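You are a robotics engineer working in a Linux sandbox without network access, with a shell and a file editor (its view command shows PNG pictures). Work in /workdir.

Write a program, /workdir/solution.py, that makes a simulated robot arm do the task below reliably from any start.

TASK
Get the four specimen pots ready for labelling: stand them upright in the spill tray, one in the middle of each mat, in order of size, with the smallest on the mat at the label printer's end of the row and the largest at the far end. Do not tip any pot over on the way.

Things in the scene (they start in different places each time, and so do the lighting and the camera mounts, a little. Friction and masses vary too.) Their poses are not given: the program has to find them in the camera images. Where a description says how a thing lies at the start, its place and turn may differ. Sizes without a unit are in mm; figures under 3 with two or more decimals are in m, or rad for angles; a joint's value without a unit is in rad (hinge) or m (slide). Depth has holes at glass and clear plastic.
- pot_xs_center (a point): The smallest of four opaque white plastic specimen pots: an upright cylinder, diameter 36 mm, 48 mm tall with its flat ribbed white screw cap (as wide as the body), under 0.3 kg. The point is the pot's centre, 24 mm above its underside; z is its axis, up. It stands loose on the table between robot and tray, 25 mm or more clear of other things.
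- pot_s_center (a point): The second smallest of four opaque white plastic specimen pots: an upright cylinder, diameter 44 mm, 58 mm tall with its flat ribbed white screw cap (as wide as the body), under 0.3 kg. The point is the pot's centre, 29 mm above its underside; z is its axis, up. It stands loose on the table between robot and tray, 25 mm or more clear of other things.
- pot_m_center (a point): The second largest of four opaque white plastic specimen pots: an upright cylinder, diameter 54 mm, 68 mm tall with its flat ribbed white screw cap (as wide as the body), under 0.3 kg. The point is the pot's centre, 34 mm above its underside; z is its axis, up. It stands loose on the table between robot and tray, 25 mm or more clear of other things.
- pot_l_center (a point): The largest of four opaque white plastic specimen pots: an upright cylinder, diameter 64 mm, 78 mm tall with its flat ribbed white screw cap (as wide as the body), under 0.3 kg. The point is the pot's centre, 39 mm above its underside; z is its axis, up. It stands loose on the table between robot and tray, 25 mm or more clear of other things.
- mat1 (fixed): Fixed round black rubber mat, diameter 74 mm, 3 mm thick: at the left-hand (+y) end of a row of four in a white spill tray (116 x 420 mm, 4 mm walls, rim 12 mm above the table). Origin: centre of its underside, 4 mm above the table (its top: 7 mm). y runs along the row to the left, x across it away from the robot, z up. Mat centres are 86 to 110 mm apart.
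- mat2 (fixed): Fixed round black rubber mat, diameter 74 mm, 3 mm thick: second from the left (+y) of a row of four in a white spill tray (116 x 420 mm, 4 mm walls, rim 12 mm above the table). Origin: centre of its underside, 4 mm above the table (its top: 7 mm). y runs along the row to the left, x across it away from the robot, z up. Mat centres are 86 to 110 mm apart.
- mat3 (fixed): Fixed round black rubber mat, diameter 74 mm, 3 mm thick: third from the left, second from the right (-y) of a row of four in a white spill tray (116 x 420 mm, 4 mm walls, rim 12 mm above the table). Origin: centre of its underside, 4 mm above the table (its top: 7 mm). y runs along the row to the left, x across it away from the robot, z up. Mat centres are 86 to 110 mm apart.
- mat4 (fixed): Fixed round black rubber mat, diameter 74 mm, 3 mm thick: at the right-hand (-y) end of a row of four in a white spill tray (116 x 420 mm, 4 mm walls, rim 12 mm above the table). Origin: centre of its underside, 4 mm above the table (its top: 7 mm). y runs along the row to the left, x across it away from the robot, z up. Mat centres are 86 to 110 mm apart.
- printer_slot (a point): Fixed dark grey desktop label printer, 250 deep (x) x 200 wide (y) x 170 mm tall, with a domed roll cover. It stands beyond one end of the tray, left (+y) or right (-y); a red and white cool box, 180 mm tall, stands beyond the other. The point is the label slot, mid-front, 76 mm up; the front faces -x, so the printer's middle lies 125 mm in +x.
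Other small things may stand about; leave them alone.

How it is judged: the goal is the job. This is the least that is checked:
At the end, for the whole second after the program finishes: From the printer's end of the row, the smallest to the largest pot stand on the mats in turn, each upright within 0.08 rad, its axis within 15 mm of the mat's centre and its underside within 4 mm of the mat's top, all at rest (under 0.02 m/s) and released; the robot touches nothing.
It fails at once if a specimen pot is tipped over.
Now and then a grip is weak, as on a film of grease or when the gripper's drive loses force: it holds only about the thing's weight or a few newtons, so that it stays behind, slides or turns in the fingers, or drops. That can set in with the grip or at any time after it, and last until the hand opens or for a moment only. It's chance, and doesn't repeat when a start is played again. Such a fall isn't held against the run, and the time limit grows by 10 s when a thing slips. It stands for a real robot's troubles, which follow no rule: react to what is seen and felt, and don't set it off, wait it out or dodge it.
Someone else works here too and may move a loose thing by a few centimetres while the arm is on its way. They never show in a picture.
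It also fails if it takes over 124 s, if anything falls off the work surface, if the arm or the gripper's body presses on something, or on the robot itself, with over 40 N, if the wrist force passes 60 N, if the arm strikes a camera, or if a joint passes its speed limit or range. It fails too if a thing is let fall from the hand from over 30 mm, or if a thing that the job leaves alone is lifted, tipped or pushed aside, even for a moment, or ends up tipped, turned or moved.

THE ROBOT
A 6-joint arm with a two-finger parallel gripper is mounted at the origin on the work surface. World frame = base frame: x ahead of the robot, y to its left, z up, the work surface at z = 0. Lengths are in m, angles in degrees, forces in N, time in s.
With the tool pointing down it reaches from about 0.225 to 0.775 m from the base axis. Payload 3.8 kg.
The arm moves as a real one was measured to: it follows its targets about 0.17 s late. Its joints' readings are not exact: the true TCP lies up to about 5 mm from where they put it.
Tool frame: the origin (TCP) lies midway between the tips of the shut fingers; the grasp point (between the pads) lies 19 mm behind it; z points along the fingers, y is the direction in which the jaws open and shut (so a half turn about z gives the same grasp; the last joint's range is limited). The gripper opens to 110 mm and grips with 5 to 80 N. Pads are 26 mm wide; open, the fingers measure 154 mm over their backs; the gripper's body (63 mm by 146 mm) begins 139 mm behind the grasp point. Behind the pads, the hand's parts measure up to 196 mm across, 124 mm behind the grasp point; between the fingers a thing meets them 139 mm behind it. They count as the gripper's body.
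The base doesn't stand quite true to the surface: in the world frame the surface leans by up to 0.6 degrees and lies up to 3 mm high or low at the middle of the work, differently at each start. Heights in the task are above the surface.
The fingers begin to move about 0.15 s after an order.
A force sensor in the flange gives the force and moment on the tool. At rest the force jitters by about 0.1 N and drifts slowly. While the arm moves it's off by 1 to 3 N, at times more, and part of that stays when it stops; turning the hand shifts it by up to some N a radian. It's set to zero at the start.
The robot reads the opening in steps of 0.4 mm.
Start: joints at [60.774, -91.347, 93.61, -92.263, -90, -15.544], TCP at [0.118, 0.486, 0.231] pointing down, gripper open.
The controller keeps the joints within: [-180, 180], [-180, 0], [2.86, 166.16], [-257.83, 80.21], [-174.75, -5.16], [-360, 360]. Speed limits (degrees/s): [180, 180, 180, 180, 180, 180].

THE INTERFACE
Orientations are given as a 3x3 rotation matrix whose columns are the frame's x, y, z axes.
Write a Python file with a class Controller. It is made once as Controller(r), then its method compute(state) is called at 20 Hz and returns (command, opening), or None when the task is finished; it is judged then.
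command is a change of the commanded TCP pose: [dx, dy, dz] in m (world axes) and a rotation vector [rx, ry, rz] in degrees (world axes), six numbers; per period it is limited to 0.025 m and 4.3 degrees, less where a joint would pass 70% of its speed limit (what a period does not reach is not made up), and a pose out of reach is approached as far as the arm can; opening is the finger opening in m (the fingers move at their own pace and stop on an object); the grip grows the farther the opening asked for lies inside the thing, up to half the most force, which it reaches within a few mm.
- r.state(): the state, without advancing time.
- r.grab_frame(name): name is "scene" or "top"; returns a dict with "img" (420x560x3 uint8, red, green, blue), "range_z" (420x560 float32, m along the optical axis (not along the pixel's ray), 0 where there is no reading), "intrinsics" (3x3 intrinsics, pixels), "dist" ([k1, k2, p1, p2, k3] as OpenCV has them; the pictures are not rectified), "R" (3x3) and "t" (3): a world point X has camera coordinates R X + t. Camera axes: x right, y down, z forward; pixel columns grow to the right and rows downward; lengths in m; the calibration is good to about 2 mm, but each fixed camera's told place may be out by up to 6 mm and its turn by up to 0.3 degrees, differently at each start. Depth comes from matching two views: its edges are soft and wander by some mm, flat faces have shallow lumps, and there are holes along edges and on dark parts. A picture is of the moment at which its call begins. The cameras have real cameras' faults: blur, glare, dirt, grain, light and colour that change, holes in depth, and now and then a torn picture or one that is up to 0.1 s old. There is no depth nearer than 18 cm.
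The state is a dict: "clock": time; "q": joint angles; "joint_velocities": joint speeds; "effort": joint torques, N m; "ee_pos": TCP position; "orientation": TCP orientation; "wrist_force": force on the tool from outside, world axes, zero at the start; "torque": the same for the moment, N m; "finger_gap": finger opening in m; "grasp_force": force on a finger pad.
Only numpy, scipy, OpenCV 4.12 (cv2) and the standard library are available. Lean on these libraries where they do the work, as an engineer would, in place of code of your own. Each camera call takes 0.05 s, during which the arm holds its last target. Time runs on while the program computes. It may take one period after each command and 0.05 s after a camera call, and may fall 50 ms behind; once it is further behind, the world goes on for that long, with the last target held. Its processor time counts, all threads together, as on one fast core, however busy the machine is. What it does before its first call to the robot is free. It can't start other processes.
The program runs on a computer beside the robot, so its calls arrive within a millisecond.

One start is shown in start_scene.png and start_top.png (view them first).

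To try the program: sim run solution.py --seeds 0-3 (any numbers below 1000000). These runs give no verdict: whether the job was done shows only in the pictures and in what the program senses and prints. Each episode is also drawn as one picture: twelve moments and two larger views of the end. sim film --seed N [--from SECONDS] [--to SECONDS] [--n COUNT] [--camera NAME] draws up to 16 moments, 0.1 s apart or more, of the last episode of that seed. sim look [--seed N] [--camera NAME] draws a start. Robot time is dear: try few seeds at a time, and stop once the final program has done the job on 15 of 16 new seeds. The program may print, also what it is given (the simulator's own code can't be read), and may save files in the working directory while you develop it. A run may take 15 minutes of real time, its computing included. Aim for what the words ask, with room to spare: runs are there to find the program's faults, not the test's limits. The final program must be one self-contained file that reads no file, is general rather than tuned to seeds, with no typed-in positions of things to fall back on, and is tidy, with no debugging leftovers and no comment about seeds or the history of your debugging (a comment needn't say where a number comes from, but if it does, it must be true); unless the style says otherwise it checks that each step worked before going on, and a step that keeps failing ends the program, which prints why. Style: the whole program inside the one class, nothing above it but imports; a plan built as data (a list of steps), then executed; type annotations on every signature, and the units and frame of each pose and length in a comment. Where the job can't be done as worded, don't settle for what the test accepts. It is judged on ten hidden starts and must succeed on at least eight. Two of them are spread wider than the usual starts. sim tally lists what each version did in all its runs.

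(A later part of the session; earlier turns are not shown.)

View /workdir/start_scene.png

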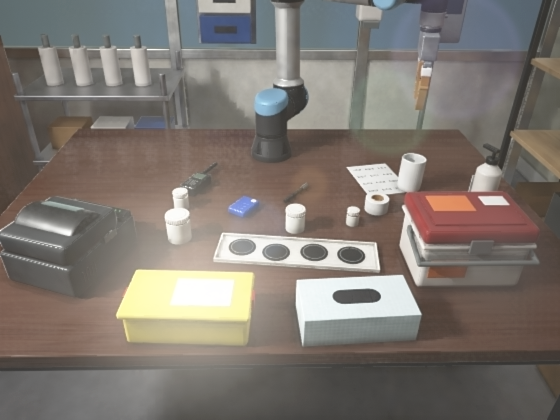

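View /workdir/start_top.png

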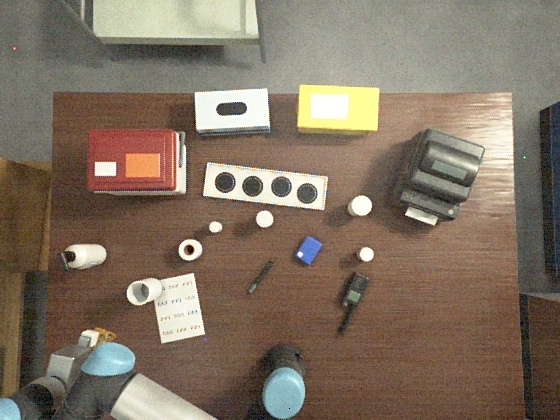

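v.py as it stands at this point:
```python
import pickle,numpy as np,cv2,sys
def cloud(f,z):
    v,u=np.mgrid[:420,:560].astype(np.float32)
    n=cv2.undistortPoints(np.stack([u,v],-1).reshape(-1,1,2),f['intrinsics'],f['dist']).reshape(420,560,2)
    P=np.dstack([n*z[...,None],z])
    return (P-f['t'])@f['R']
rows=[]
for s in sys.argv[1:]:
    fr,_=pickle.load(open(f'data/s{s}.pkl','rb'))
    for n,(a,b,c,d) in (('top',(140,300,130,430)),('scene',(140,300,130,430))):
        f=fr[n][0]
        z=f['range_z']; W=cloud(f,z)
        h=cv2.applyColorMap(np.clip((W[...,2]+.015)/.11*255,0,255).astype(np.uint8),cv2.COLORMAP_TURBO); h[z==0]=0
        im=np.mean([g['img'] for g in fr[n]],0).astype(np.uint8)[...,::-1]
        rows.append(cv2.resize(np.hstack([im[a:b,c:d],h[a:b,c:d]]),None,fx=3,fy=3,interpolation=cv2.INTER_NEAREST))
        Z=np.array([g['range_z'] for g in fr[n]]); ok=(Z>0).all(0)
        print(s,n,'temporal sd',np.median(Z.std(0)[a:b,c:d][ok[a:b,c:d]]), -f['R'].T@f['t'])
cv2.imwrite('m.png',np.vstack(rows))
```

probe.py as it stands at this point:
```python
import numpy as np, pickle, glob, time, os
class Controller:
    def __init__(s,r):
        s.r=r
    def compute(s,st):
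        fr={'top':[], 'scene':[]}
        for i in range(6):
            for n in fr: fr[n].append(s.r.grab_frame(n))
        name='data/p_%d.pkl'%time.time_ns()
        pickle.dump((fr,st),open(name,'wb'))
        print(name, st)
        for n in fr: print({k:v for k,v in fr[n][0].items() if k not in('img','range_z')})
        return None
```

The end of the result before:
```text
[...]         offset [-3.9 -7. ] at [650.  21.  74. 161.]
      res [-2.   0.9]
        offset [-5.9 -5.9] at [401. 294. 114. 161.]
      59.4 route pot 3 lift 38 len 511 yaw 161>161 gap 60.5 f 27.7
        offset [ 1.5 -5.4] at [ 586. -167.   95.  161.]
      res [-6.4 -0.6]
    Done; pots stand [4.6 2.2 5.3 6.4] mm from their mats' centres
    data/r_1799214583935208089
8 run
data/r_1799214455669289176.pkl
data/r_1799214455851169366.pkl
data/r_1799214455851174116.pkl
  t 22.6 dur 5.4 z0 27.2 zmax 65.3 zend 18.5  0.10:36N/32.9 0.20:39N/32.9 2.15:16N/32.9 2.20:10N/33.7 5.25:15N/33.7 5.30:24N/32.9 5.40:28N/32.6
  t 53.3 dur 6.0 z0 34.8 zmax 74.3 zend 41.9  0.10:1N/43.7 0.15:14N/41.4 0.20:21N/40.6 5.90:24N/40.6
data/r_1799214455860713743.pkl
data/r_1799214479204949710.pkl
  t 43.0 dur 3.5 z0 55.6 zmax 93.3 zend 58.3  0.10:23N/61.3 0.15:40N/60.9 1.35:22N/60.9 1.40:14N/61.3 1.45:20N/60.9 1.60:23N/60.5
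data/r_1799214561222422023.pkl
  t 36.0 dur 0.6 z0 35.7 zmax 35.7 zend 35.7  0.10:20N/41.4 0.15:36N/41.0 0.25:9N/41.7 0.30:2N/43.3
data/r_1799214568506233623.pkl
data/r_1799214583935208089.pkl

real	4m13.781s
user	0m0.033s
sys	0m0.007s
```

```bash
cd /workdir; cp data/r_*.pkl old/; sim run probe.py --seeds 11 >/dev/null; mv data/p_*.pkl data/s11.pkl; python3 - <<'E'
import pickle,numpy as np,cv2
fr,_=pickle.load(open('data/s11.pkl','rb'))
im=np.median([f['img'] for f in fr['top']],0).astype(np.uint8)[...,::-1]
cv2.imwrite('m.png',cv2.resize(im,None,fx=2.5,fy=2.5))
E
```

View /workdir/m.png

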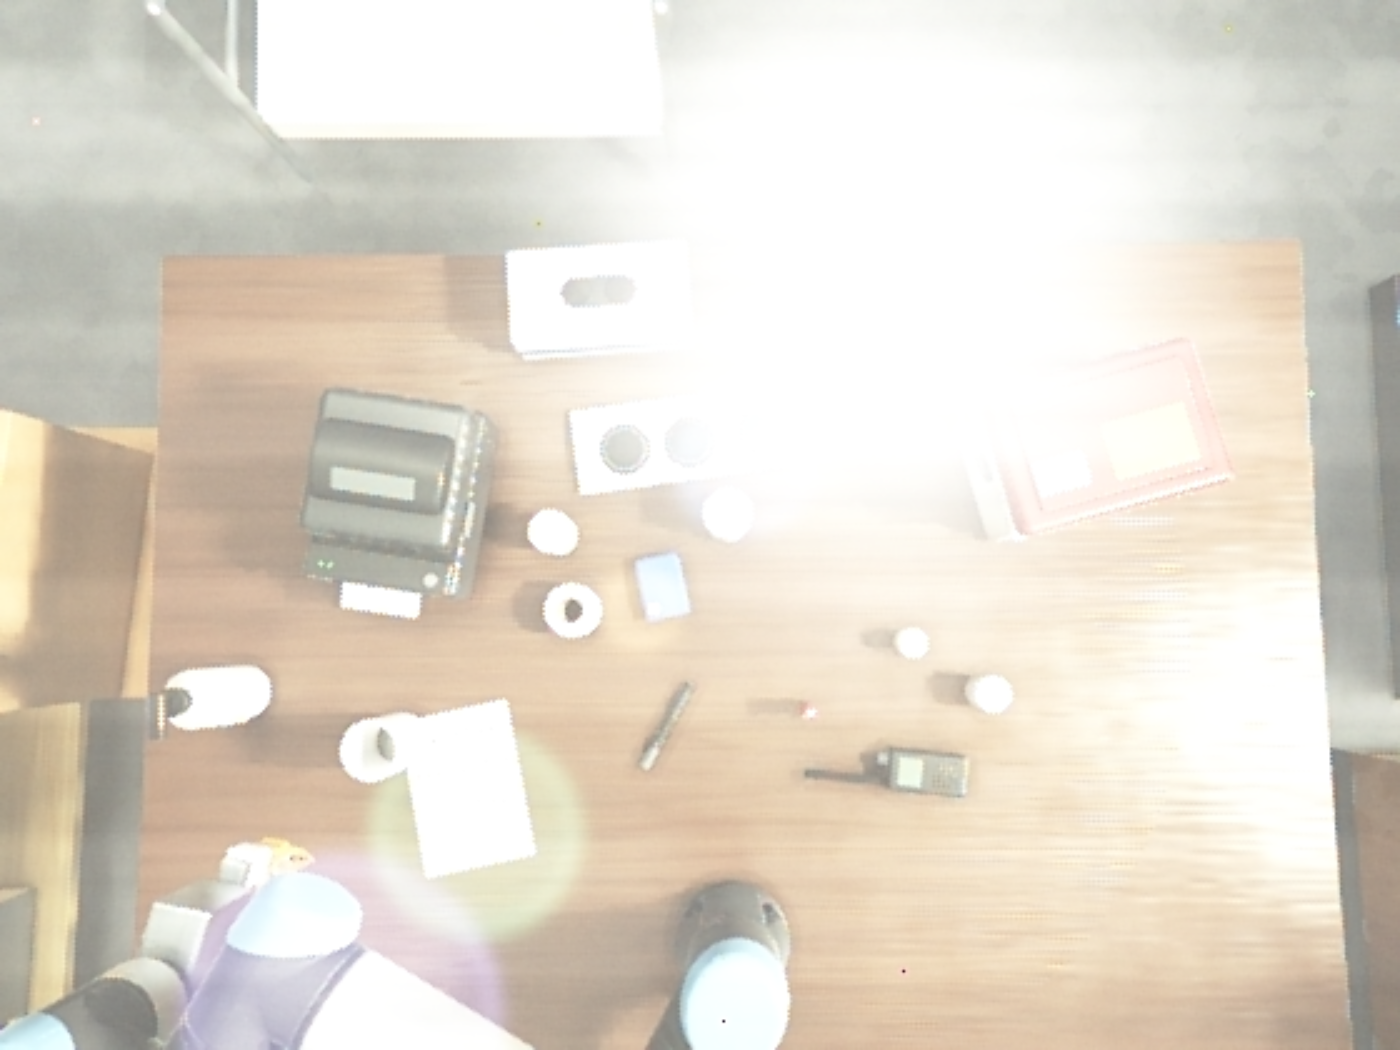

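```bash
cd /workdir; rm -rf lk; mkdir lk; for cam in top scene; do for s in 11 $(seq 100 146); do echo $s; done | xargs -P4 -I{} sh -c "sim look --seed {} --camera $cam >/dev/null; cp pics/look_{}.png lk/${cam}_{}.png"; done; python3 - <<'E'
import cv2,numpy as np
S=[11]+list(range(100,147))
for cam,(a,b,c,d) in (('top',(70,330,60,520)),('scene',(110,370,50,510))):
    im=[cv2.putText(cv2.resize(cv2.imread(f'lk/{cam}_{s}.png')[a:b,c:d],None,fx=.7,fy=.7,interpolation=cv2.INTER_AREA),str(s),(2,14),0,.5,(0,255,0),2) for s in S]
    cv2.imwrite(f'm_{cam}.png',np.vstack([np.hstack(im[i:i+6]) for i in range(0,48,6)]))
E
```

View /workdir/m_top.png

View /workdir/m_scene.png

```text
cp: cannot stat 'pics/look_11.png': No such file or directory
cp: cannot stat 'pics/look_100.png': No such file or directory
cp: cannot stat 'pics/look_102.png': No such file or directory
cp: cannot stat 'pics/look_101.png': No such file or directory
cp: cannot stat 'pics/look_103.png': No such file or directory
cp: cannot stat 'pics/look_104.png': No such file or directory
cp: cannot stat 'pics/look_105.png': No such file or directory
cp: cannot stat 'pics/look_106.png': No such file or directory
cp: cannot stat 'pics/look_107.png': No such file or directory
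cp: cannot stat 'pics/look_108.png': No such file or directory
cp: cannot stat 'pics/look_110.png': No such file or directory
cp: cannot stat 'pics/look_109.png': No such file or directory
cp: cannot stat 'pics/look_111.png': No such file or directory
cp: cannot stat 'pics/look_112.png': No such file or directory
cp: cannot stat 'pics/look_113.png': No such file or directory
cp: cannot stat 'pics/look_114.png': No such file or directory
cp: cannot stat 'pics/look_115.png': No such file or directory
cp: cannot stat 'pics/look_116.png': No such file or directory
cp: cannot stat 'pics/look_117.png': No such file or directory
cp: cannot stat 'pics/look_118.png': No such file or directory
cp: cannot stat 'pics/look_119.png': No such file or directory
cp: cannot stat 'pics/look_121.png': No such file or directory
cp: cannot stat 'pics/look_120.png': No such file or directory
cp: cannot stat 'pics/look_122.png': No such file or directory
cp: cannot stat 'pics/look_123.png': No such file or directory
cp: cannot stat 'pics/look_125.png': No such file or directory
cp: cannot stat 'pics/look_124.png': No such file or directory
cp: cannot stat 'pics/look_126.png': No such file or directory
cp: cannot stat 'pics/look_127.png': No such file or directory
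cp: cannot stat 'pics/look_128.png': No such file or directory
cp: cannot stat 'pics/look_129.png': No such file or directory
cp: cannot stat 'pics/look_130.png': No such file or directory
cp: cannot stat 'pics/look_131.png': No such file or directory
cp: cannot stat 'pics/look_133.png': No such file or directory
cp: cannot stat 'pics/look_132.png': No such file or directory
cp: cannot stat 'pics/look_134.png': No such file or directory
cp: cannot stat 'pics/look_135.png': No such file or directory
cp: cannot stat 'pics/look_136.png': No such file or directory
cp: cannot stat 'pics/look_137.png': No such file or directory
cp: cannot stat 'pics/look_138.png': No such file or directory
cp: cannot stat 'pics/look_139.png': No such file or directory
cp: cannot stat 'pics/look_140.png': No such file or directory
cp: cannot stat 'pics/look_141.png': No such file or directory
cp: cannot stat 'pics/look_142.png': No such file or directory
cp: cannot stat 'pics/look_143.png': No such file or directory
cp: cannot stat 'pics/look_145.png': No such file or directory
cp: cannot stat 'pics/look_144.png': No such file or directory
cp: cannot stat 'pics/look_146.png': No such file or directory
cp: cannot stat 'pics/look_100.png': No such file or directory
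cp: cannot stat 'pics/look_101.png': No such file or directory
cp: cannot stat 'pics/look_102.png': No such file or directory
cp: cannot stat 'pics/look_103.png': No such file or directory
cp: cannot stat 'pics/look_106.png': No such file or directory
cp: cannot stat 'pics/look_104.png': No such file or directory
cp: cannot stat 'pics/look_105.png': No such file or directory
cp: cannot stat 'pics/look_107.png': No such file or directory
cp: cannot stat 'pics/look_108.png': No such file or directory
cp: cannot stat 'pics/look_109.png': No such file or directory
cp: cannot stat 'pics/look_110.png': No such file or directory
cp: cannot stat 'pics/look_111.png': No such file or directory
cp: cannot stat 'pics/look_112.png': No such file or directory
cp: cannot stat 'pics/look_113.png': No such file or directory
cp: cannot stat 'pics/look_114.png': No such file or directory
cp: cannot stat 'pics/look_116.png': No such file or directory
cp: cannot stat 'pics/look_115.png': No such file or directory
cp: cannot stat 'pics/look_118.png': No such file or directory
cp: cannot stat 'pics/look_117.png': No such file or directory
cp: cannot stat 'pics/look_120.png': No such file or directory
cp: cannot stat 'pics/look_119.png': No such file or directory
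cp: cannot stat 'pics/look_121.png': No such file or directory
cp: cannot stat 'pics/look_122.png': No such file or directory
cp: cannot stat 'pics/look_123.png': No such file or directory
cp: cannot stat 'pics/look_125.png': No such file or directory
cp: cannot stat 'pics/look_124.png': No such file or directory
cp: cannot stat 'pics/look_126.png': No such file or directory
cp: cannot stat 'pics/look_127.png': No such file or directory
cp: cannot stat 'pics/look_128.png': No such file or directory
cp: cannot stat 'pics/look_129.png': No such file or directory
cp: cannot stat 'pics/look_130.png': No such file or directory
cp: cannot stat 'pics/look_131.png': No such file or directory
cp: cannot stat 'pics/look_133.png': No such file or directory
cp: cannot stat 'pics/look_132.png': No such file or directory
cp: cannot stat 'pics/look_134.png': No such file or directory
cp: cannot stat 'pics/look_135.png': No such file or directory
cp: cannot stat 'pics/look_136.png': No such file or directory
cp: cannot stat 'pics/look_138.png': No such file or directory
cp: cannot stat 'pics/look_137.png': No such file or directory
cp: cannot stat 'pics/look_140.png': No such file or directory
cp: cannot stat 'pics/look_139.png': No such file or directory
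cp: cannot stat 'pics/look_141.png': No such file or directory
cp: cannot stat 'pics/look_142.png': No such file or directory
cp: cannot stat 'pics/look_146.png': No such file or directory
cp: cannot stat 'pics/look_144.png': No such file or directory
cp: cannot stat 'pics/look_145.png': No such file or directory
cp: cannot stat 'pics/look_143.png': No such file or directory
[ WARN:0@0.008] global loadsave.cpp:275 findDecoder imread_('lk/top_11.png'): can't open/read file: check file path/integrity
Traceback (most recent call last):
  File "<stdin>", line 4, in <module>
TypeError: 'NoneType' object is not subscriptable
```

```text
The path /workdir/m_top.png does not exist. Please provide a valid path.
```

```text
The path /workdir/m_scene.png does not exist. Please provide a valid path.
```

```bash
cd /workdir; ls pics | tr '\n' ' ' | cut -c1-1500; echo; sim look --seed 100 --camera top
```

```text
film_10_3.png film_10_6.png film_14_0.png film_14_1.png film_14_2.png film_14_3.png film_18_0.png film_18_1.png film_18_2.png film_18_3.png film_26_1.png film_26_3.png film_26_4.png film_26_5.png film_26_6.png film_26_7.png film_26_8.png film_26_9.png film_32_1.png film_32_3.png film_32_4.png film_32_5.png film_32_6.png film_32_7.png film_40_10.png film_40_11.png film_40_12.png film_40_13.png film_40_14.png film_40_15.png film_40_16.png film_40_7.png look_1.png look_10.png look_100.png look_101.png look_102.png look_11.png look_12.png look_13.png look_14.png look_15.png look_16.png look_17.png look_18.png look_19.png look_2.png look_20.png look_21.png look_22.png look_23.png look_24.png look_25.png look_26.png look_27.png look_28.png look_29.png look_3.png look_30.png look_31.png look_32.png look_33.png look_34.png look_35.png look_36.png look_37.png look_38.png look_39.png look_4.png look_40.png look_41.png look_42.png look_43.png look_44.png look_45.png look_46.png look_47.png look_48.png look_49.png look_5.png look_50.png look_51.png look_52.png look_53.png look_54.png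 look_55.png look_56.png look_57.png look_58.png look_59.png look_6.png look_60.png look_61.png look_62.png look_63.png look_64.png look_65.png look_66.png look_67.png look_68.png look_69.png look_7.png look_70.png look_71.png look_72.png look_73.png look_74.png look_75.png look_76.png look_77.png look_78.png look_79.png look_8.png look_80.png look_81.png look_82.png look_83.png look_84.png look_85.png look_8

picture: /workdir/pics/look_103.png
```

```bash
cd /workdir; python3 - <<'E'
import cv2,numpy as np
for cam,o,(a,b,c,d) in (('top',7,(70,330,60,520)),('scene',55,(110,370,50,510))):
    im=[cv2.putText(cv2.resize(cv2.imread(f'pics/look_{o+i}.png')[a:b,c:d],None,fx=.7,fy=.7,interpolation=cv2.INTER_AREA),'~%d'%(99+i),(2,14),0,.5,(0,255,0),2) for i in range(48)]
    cv2.imwrite(f'm_{cam}.png',np.vstack([np.hstack(im[i:i+6]) for i in range(0,48,6)]))
E
```

View /workdir/m_top.png

View /workdir/m_scene.png

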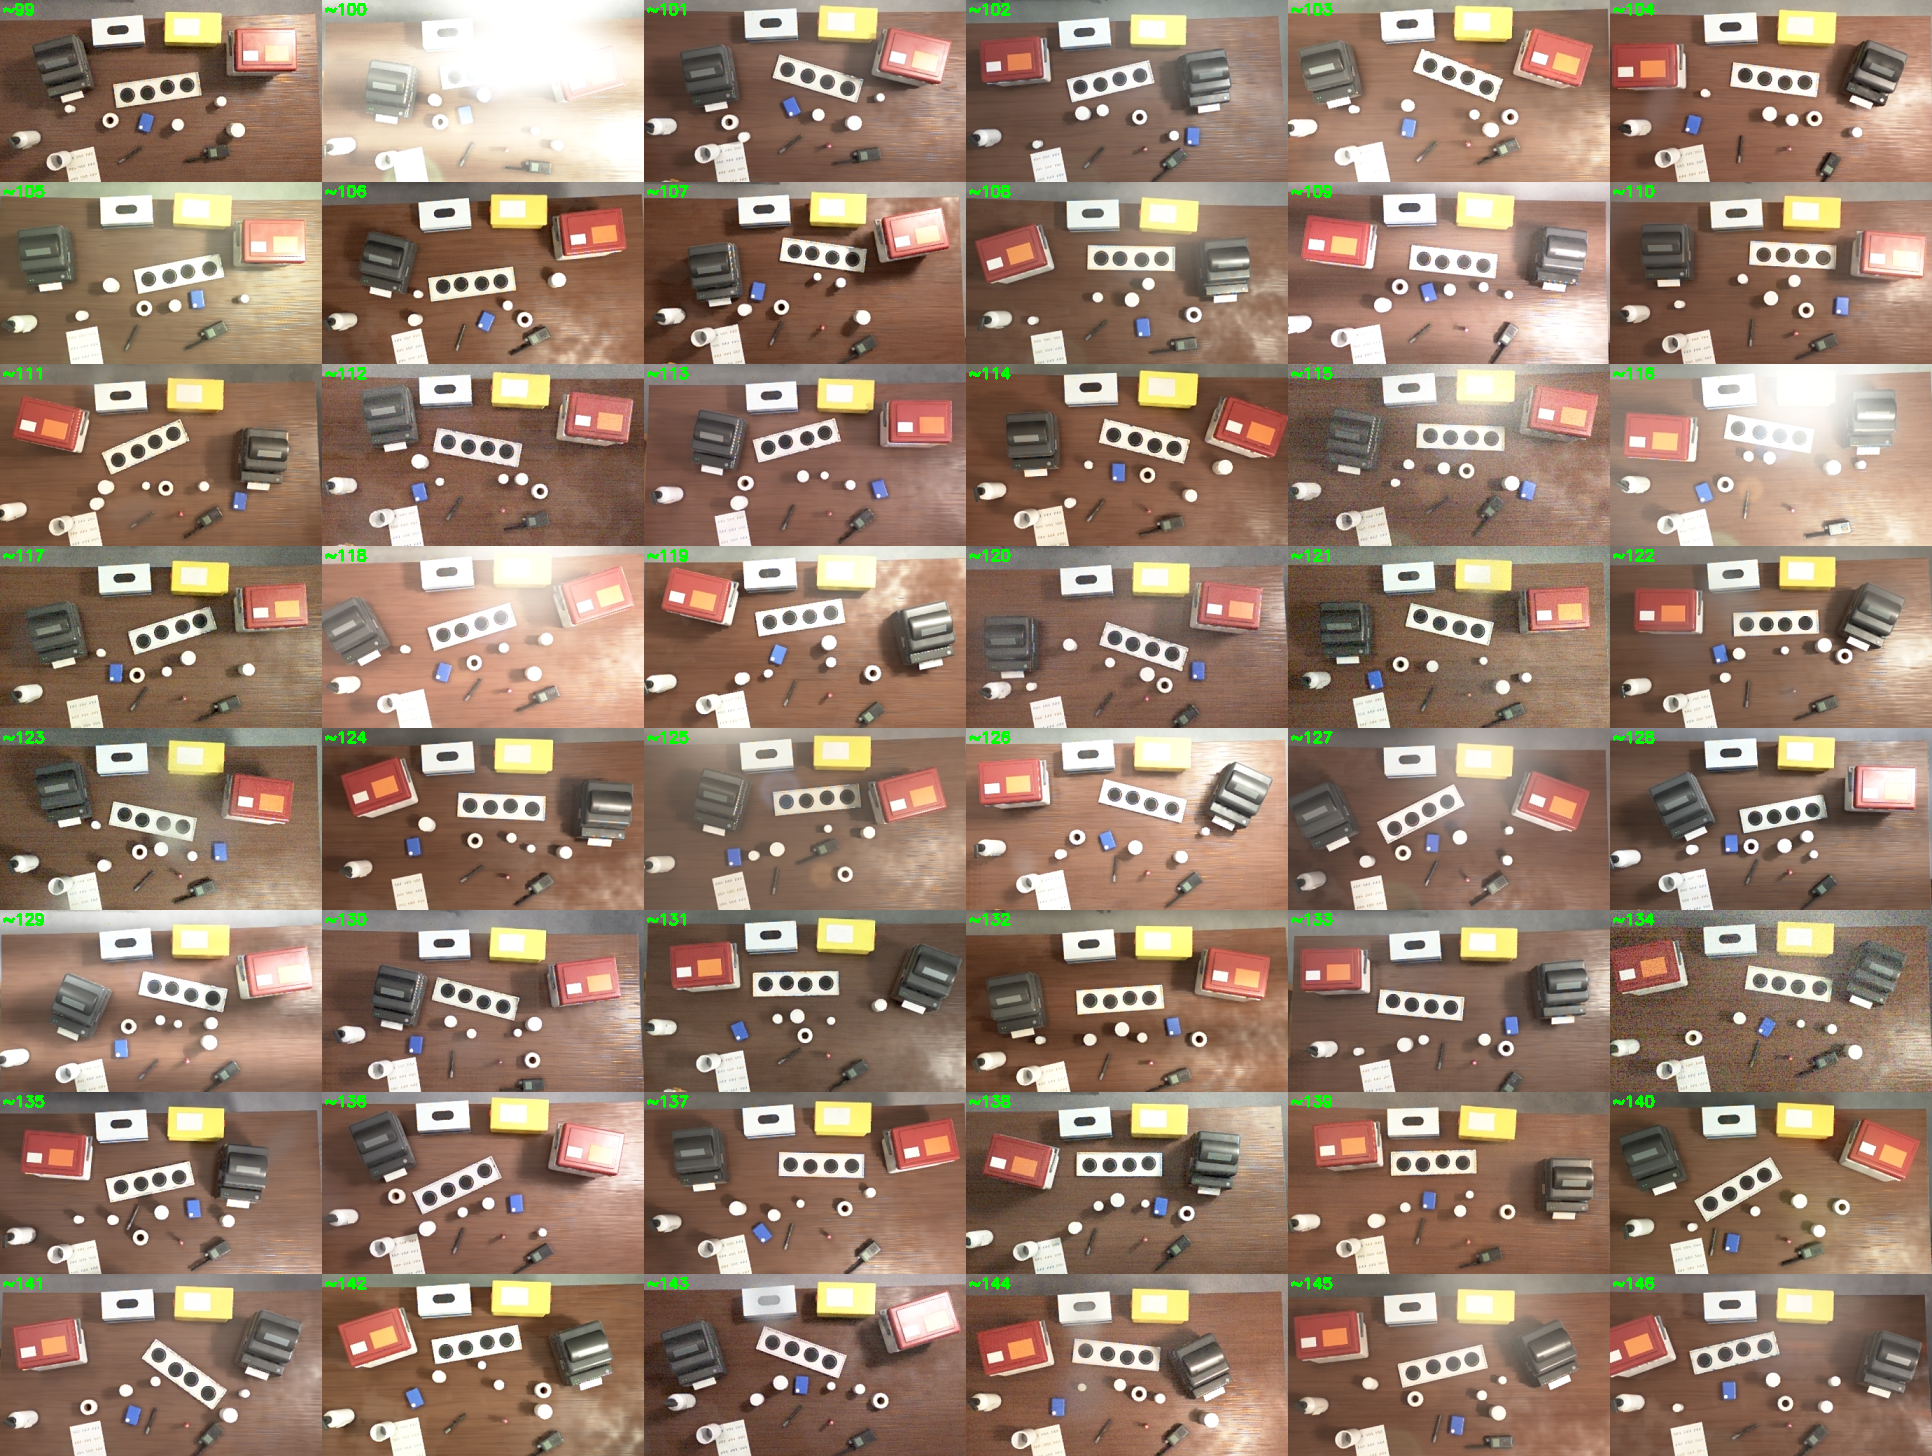

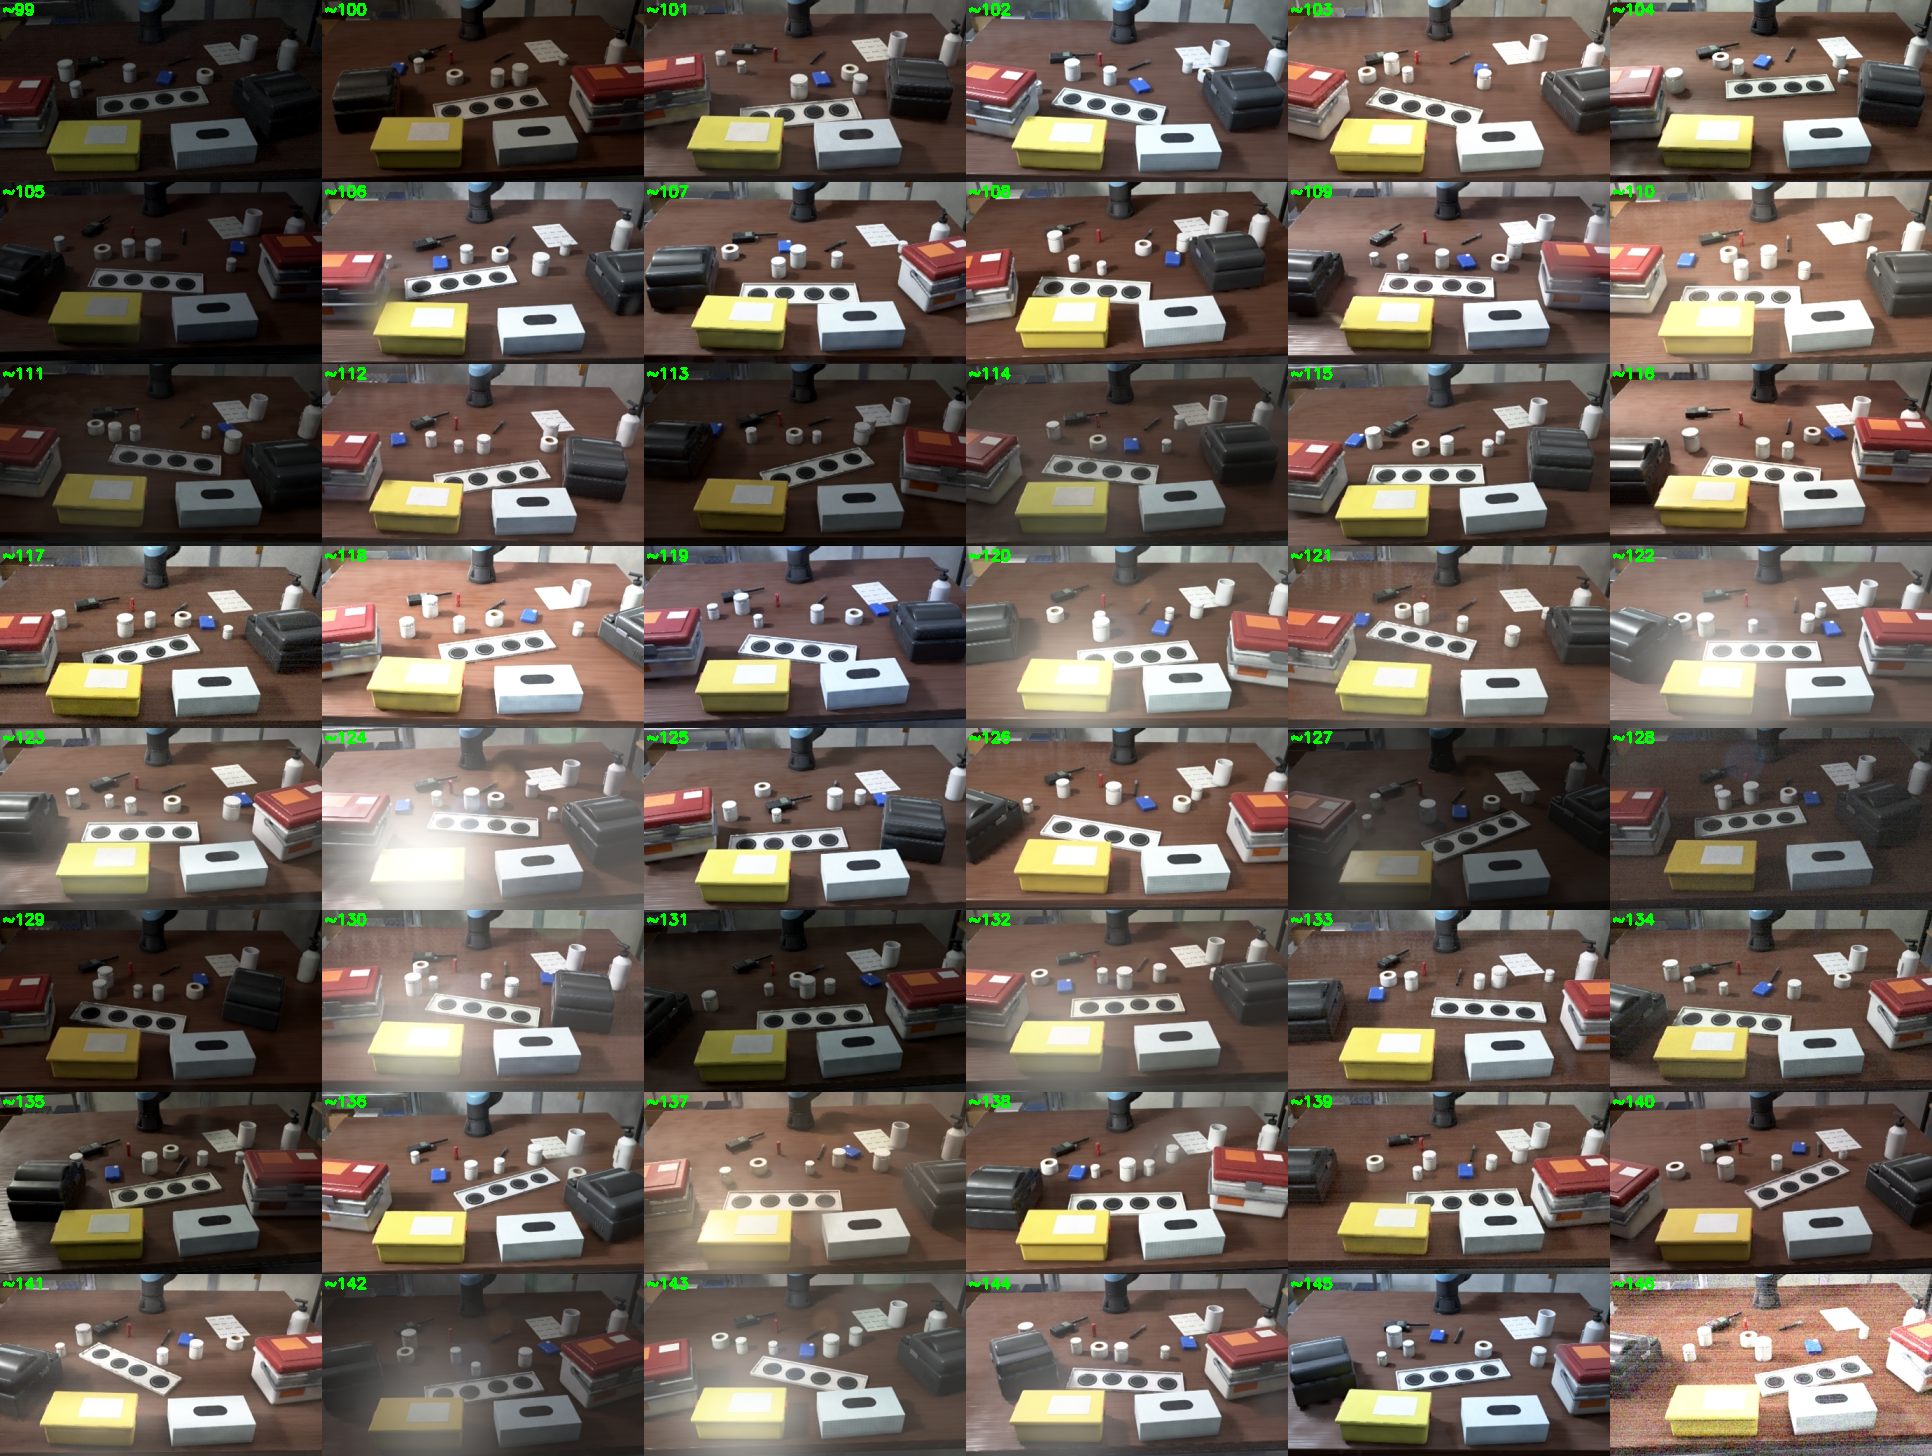

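```bash
cd /workdir; sed -i 's/range(6)/range(5)/; s/print(name, st)/print(name)/; /for n in fr: print/d' probe.py; sim run probe.py --seeds 105-107,115-118,123-128,133-135,139-146 | awk '/^seed .*: ran/{s=$2; sub(":","",s)} /data\/p_/{print "mv",$1,"data/s" s ".pkl"}' | sh; ls data | tr '\n' ' '; python3 v.py 11 116
```

View /workdir/m.png

```text
hand3.pkl hand6.pkl r_1799214455669289176.pkl r_1799214455851169366.pkl r_1799214455851174116.pkl r_1799214455860713743.pkl r_1799214479204949710.pkl r_1799214561222422023.pkl r_1799214568506233623.pkl r_1799214583935208089.pkl s0.pkl s1.pkl s105.pkl s106.pkl s107.pkl s11.pkl s115.pkl s116.pkl s117.pkl s118.pkl s123.pkl s124.pkl s125.pkl s126.pkl s127.pkl s128.pkl s133.pkl s134.pkl s135.pkl s139.pkl s140.pkl s141.pkl s142.pkl s143.pkl s144.pkl s145.pkl s146.pkl s2.pkl s3.pkl s4.pkl s5.pkl s6.pkl s7.pkl 11 top temporal sd 0.0029869254 [0.41517249 0.0162557  1.2422087 ]
11 scene temporal sd 0.0033003814 [1.58423388 0.00365492 0.75845487]
116 top temporal sd 0.0027420893 [0.44819582 0.02800168 1.21052425]
116 scene temporal sd 0.0031796978 [ 1.61689215 -0.00196381  0.74780646]
```

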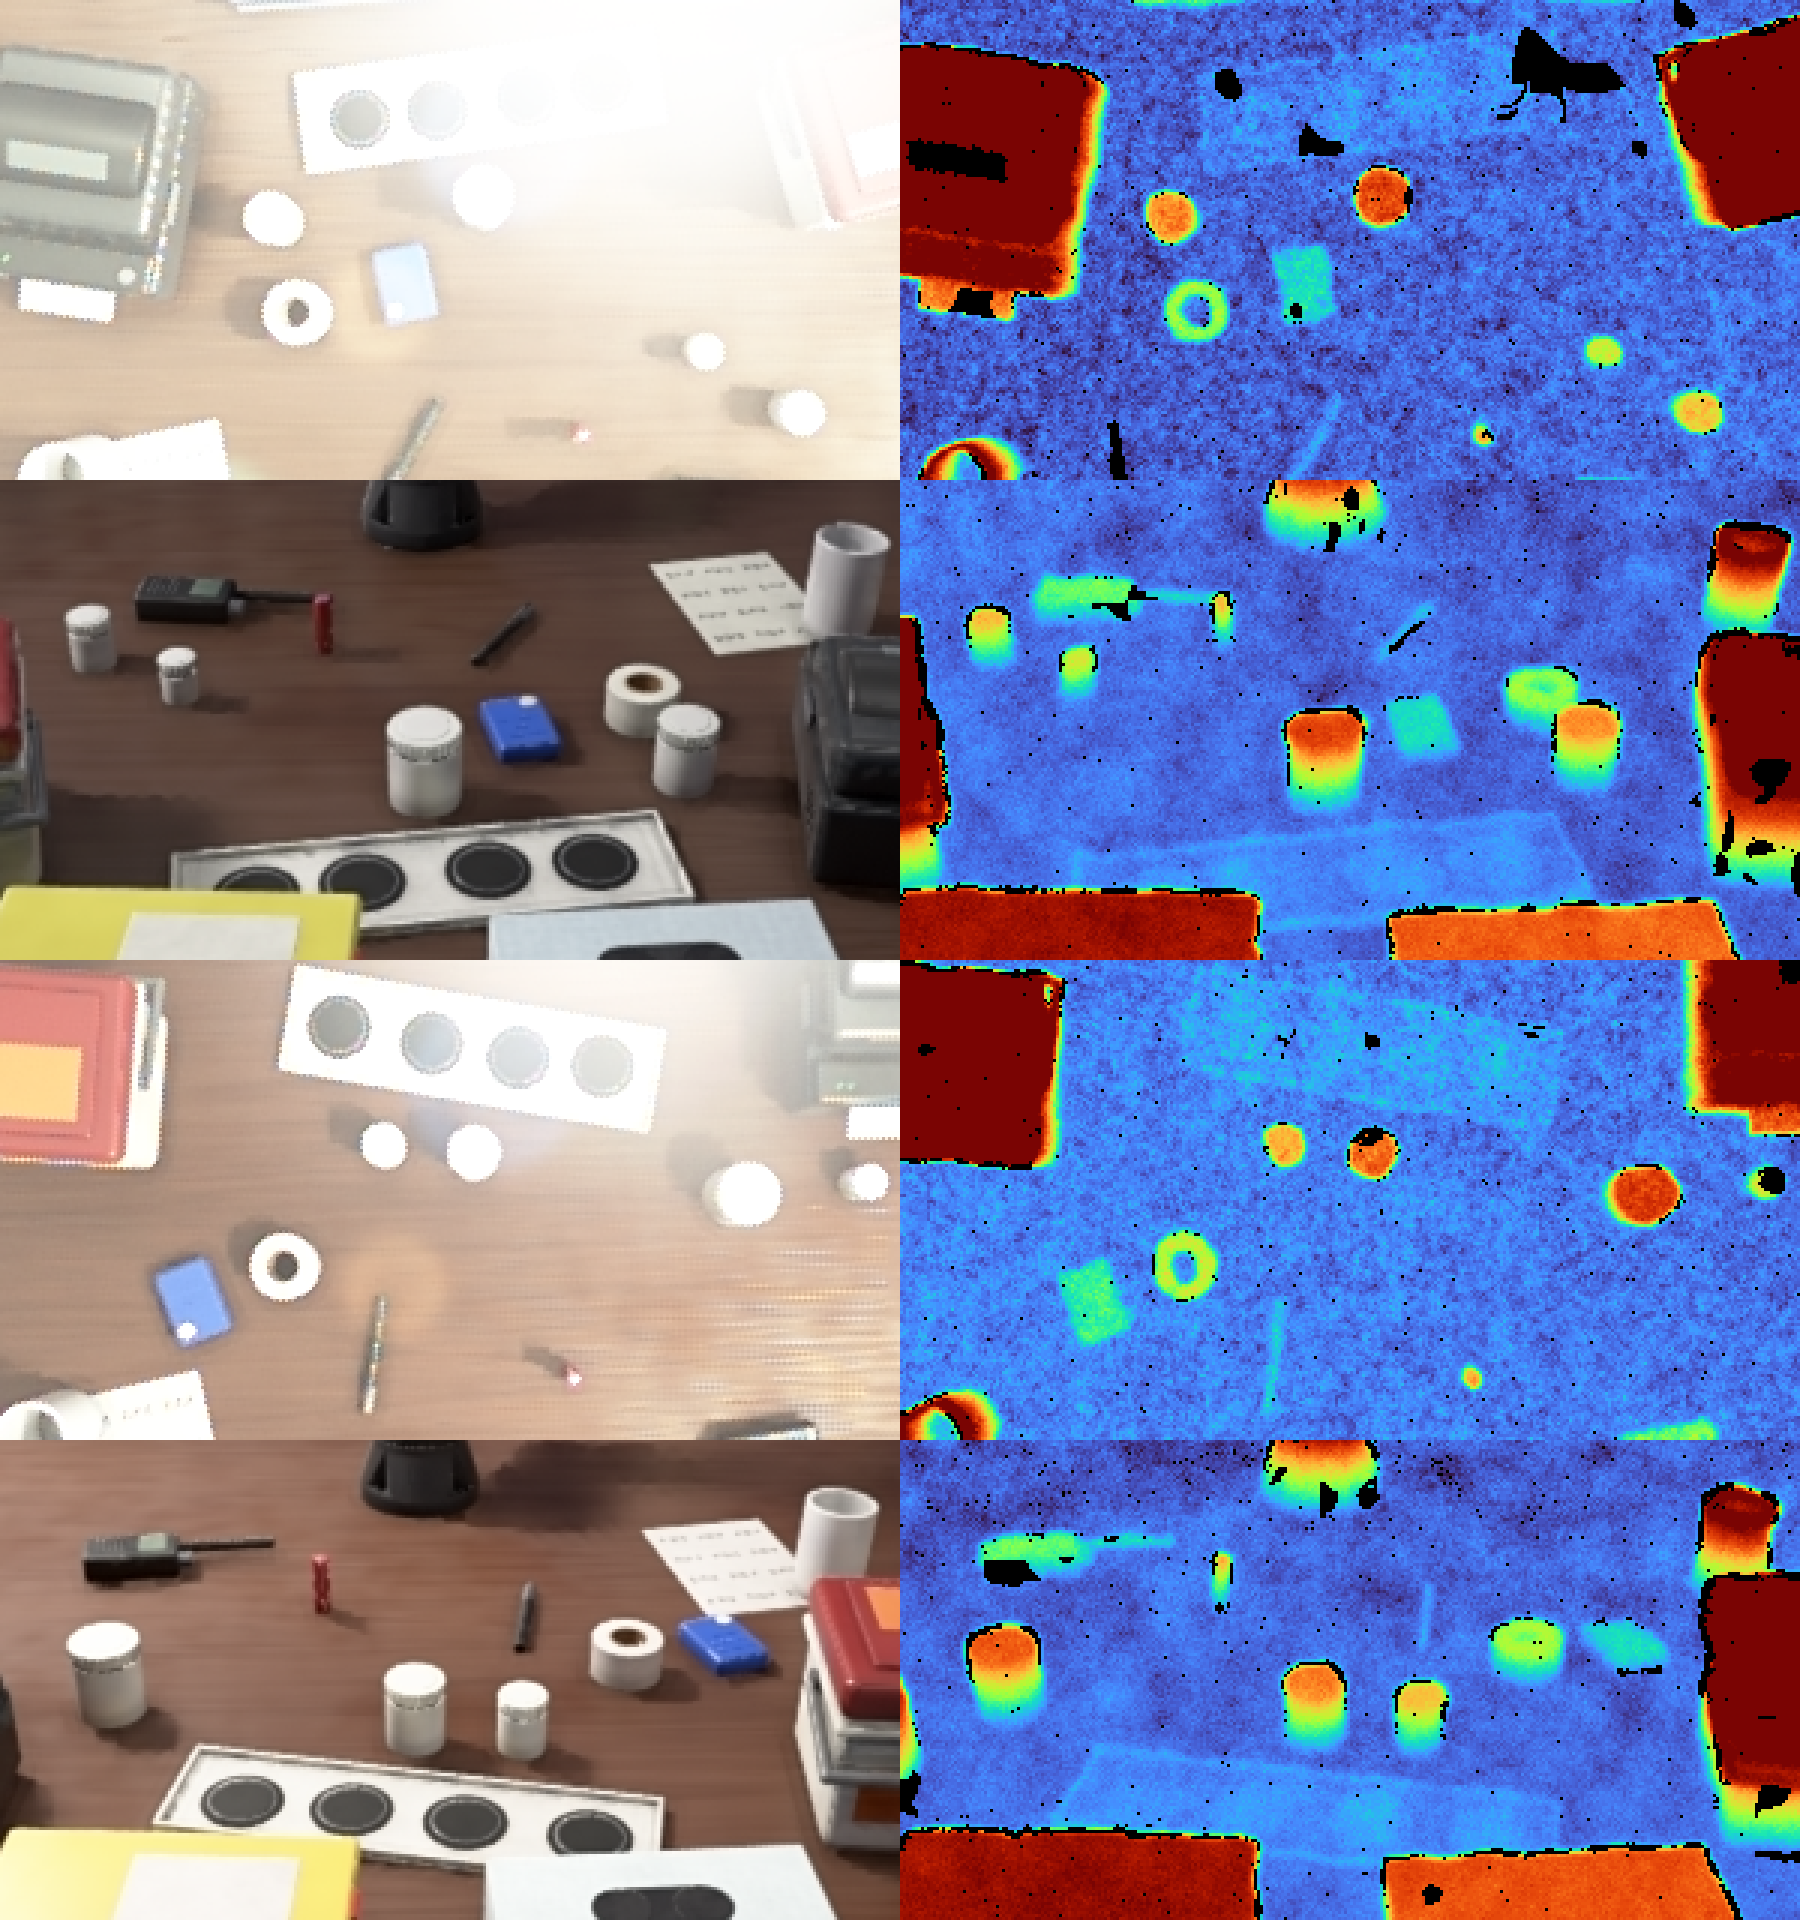

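```bash
cd /workdir; cat > fc.py <<'E'
import pickle,sys,numpy as np
for fn in sys.argv[1:]:
    L=pickle.load(open(fn,'rb'))[0]; op=L[:,13]; out=[]
    st=[i for i in range(2,len(L)-30) if abs(op[i-1]-op[i]-.003)<1e-6 and op[i-2]==op[i-1]]
    last=-9
    for i in st:
        if L[i,0]-last<3: continue
        last=L[i,0]; d=op[i-1]-.028; S=L[i:i+22]; k=np.argmax(S[:,12]>0.02)
        F=(S[:,8:10]-L[i-3:i+3,8:10].mean(0))@[np.cos(np.radians(S[0,7])),np.sin(np.radians(S[0,7]))]
        m=(S[:,11]>d)&(S[:,11]<d+.026); j=np.argmax(abs(F*m))
        out.append('d%.0f y%.0f yaw%.0f e%.1f F%.1f'%(d*1e3,S[0,2]*1e3,S[0,7],(S[k,11]-d)*500,F[j]))
    print(fn[-10:-4],' | '.join(out))
E
python3 fc.py old/r_*.pkl
```

```text
267242 d36 y-192 yaw162 e-0.2 F-0.2 | d44 y20 yaw162 e-0.2 F0.2 | d44 y20 yaw162 e-0.2 F-0.2 | d54 y-68 yaw162 e-0.2 F0.4 | d64 y103 yaw162 e-0.2 F-0.5
248179 d64 y126 yaw177 e-0.2 F-0.3 | d54 y-71 yaw177 e1.3 F0.3 | d54 y-80 yaw177 e1.3 F0.3 | d36 y-237 yaw172 e1.3 F0.4 | d44 y88 yaw177 e-0.2 F-0.4
680218 d36 y241 yaw180 e-0.2 F0.3 | d64 y-314 yaw180 e-0.2 F-0.2 | d64 y-315 yaw180 e-0.2 F-0.2 | d54 y-72 yaw180 e-0.2 F-0.8 | d44 y-272 yaw180 e-0.2 F0.2
930309 d54 y337 yaw193 e1.3 F-0.2 | d44 y-28 yaw203 e-0.2 F0.4 | d64 y-123 yaw193 e-0.2 F-0.3 | d64 y-128 yaw193 e-0.2 F-0.3 | d36 y-261 yaw193 e-0.2 F-0.4
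965320 d54 y193 yaw180 e-0.2 F0.3 | d44 y297 yaw180 e-0.2 F0.3 | d64 y-273 yaw180 e2.9 F0.4 | d36 y-283 yaw110 e-0.2 F-0.4
756583 d44 y-296 yaw245 e4.2 F0.7 | d64 y-61 yaw165 e1.3 F-1.3 | d54 y-184 yaw165 e-0.2 F0.4 | d36 y331 yaw115 e2.9 F-0.3 | d36 y-149 yaw165 e1.3 F-0.3
289176 d44 y-296 yaw240 e4.2 F0.8 | d64 y-60 yaw165 e2.9 F0.5 | d54 y-184 yaw165 e1.3 F-0.4 | d36 y336 yaw115 e7.3 F0.7 | d36 y-145 yaw165 e4.2 F0.3
169366 d36 y-32 yaw181 e-0.2 F0.2 | d44 y225 yaw181 e-0.2 F0.3 | d54 y43 yaw181 e-0.2 F0.3 | d64 y-373 yaw191 e1.3 F0.5
174116 d54 y-145 yaw178 e1.3 F0.8 | d36 y-361 yaw178 e-0.2 F-0.4 | d36 y-301 yaw178 e1.3 F-0.3 | d44 y93 yaw178 e2.9 F0.3 | d64 y340 yaw178 e-0.2 F0.2
713743 
949710 d44 y-69 yaw178 e-0.2 F-0.6 | d36 y277 yaw178 e-0.2 F0.2 | d64 y-365 yaw228 e2.9 F0.6 | d64 y-362 yaw233 e2.9 F0.3 | d54 y404 yaw178 e1.3 F-0.8
422023 d54 y-379 yaw173 e1.3 F-0.6 | d36 y11 yaw138 e-0.2 F0.3 | d44 y-23 yaw163 e1.4 F-0.5 | d64 y177 yaw163 e1.3 F-0.2
233623 d44 y-8 yaw179 e-0.2 F-0.4 | d44 y-175 yaw179 e-0.2 F-0.5 | d36 y-321 yaw179 e-0.2 F0.4 | d64 y149 yaw179 e-0.2 F0.3 | d54 y-211 yaw179 e-0.2 F-0.3
208089 d36 y152 yaw161 e-0.2 F-0.6 | d54 y-158 yaw161 e4.2 F-0.6 | d44 y125 yaw161 e4.2 F-0.7 | d44 y123 yaw161 e2.9 F-0.6 | d64 y293 yaw161 e1.3 F-0.8
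```

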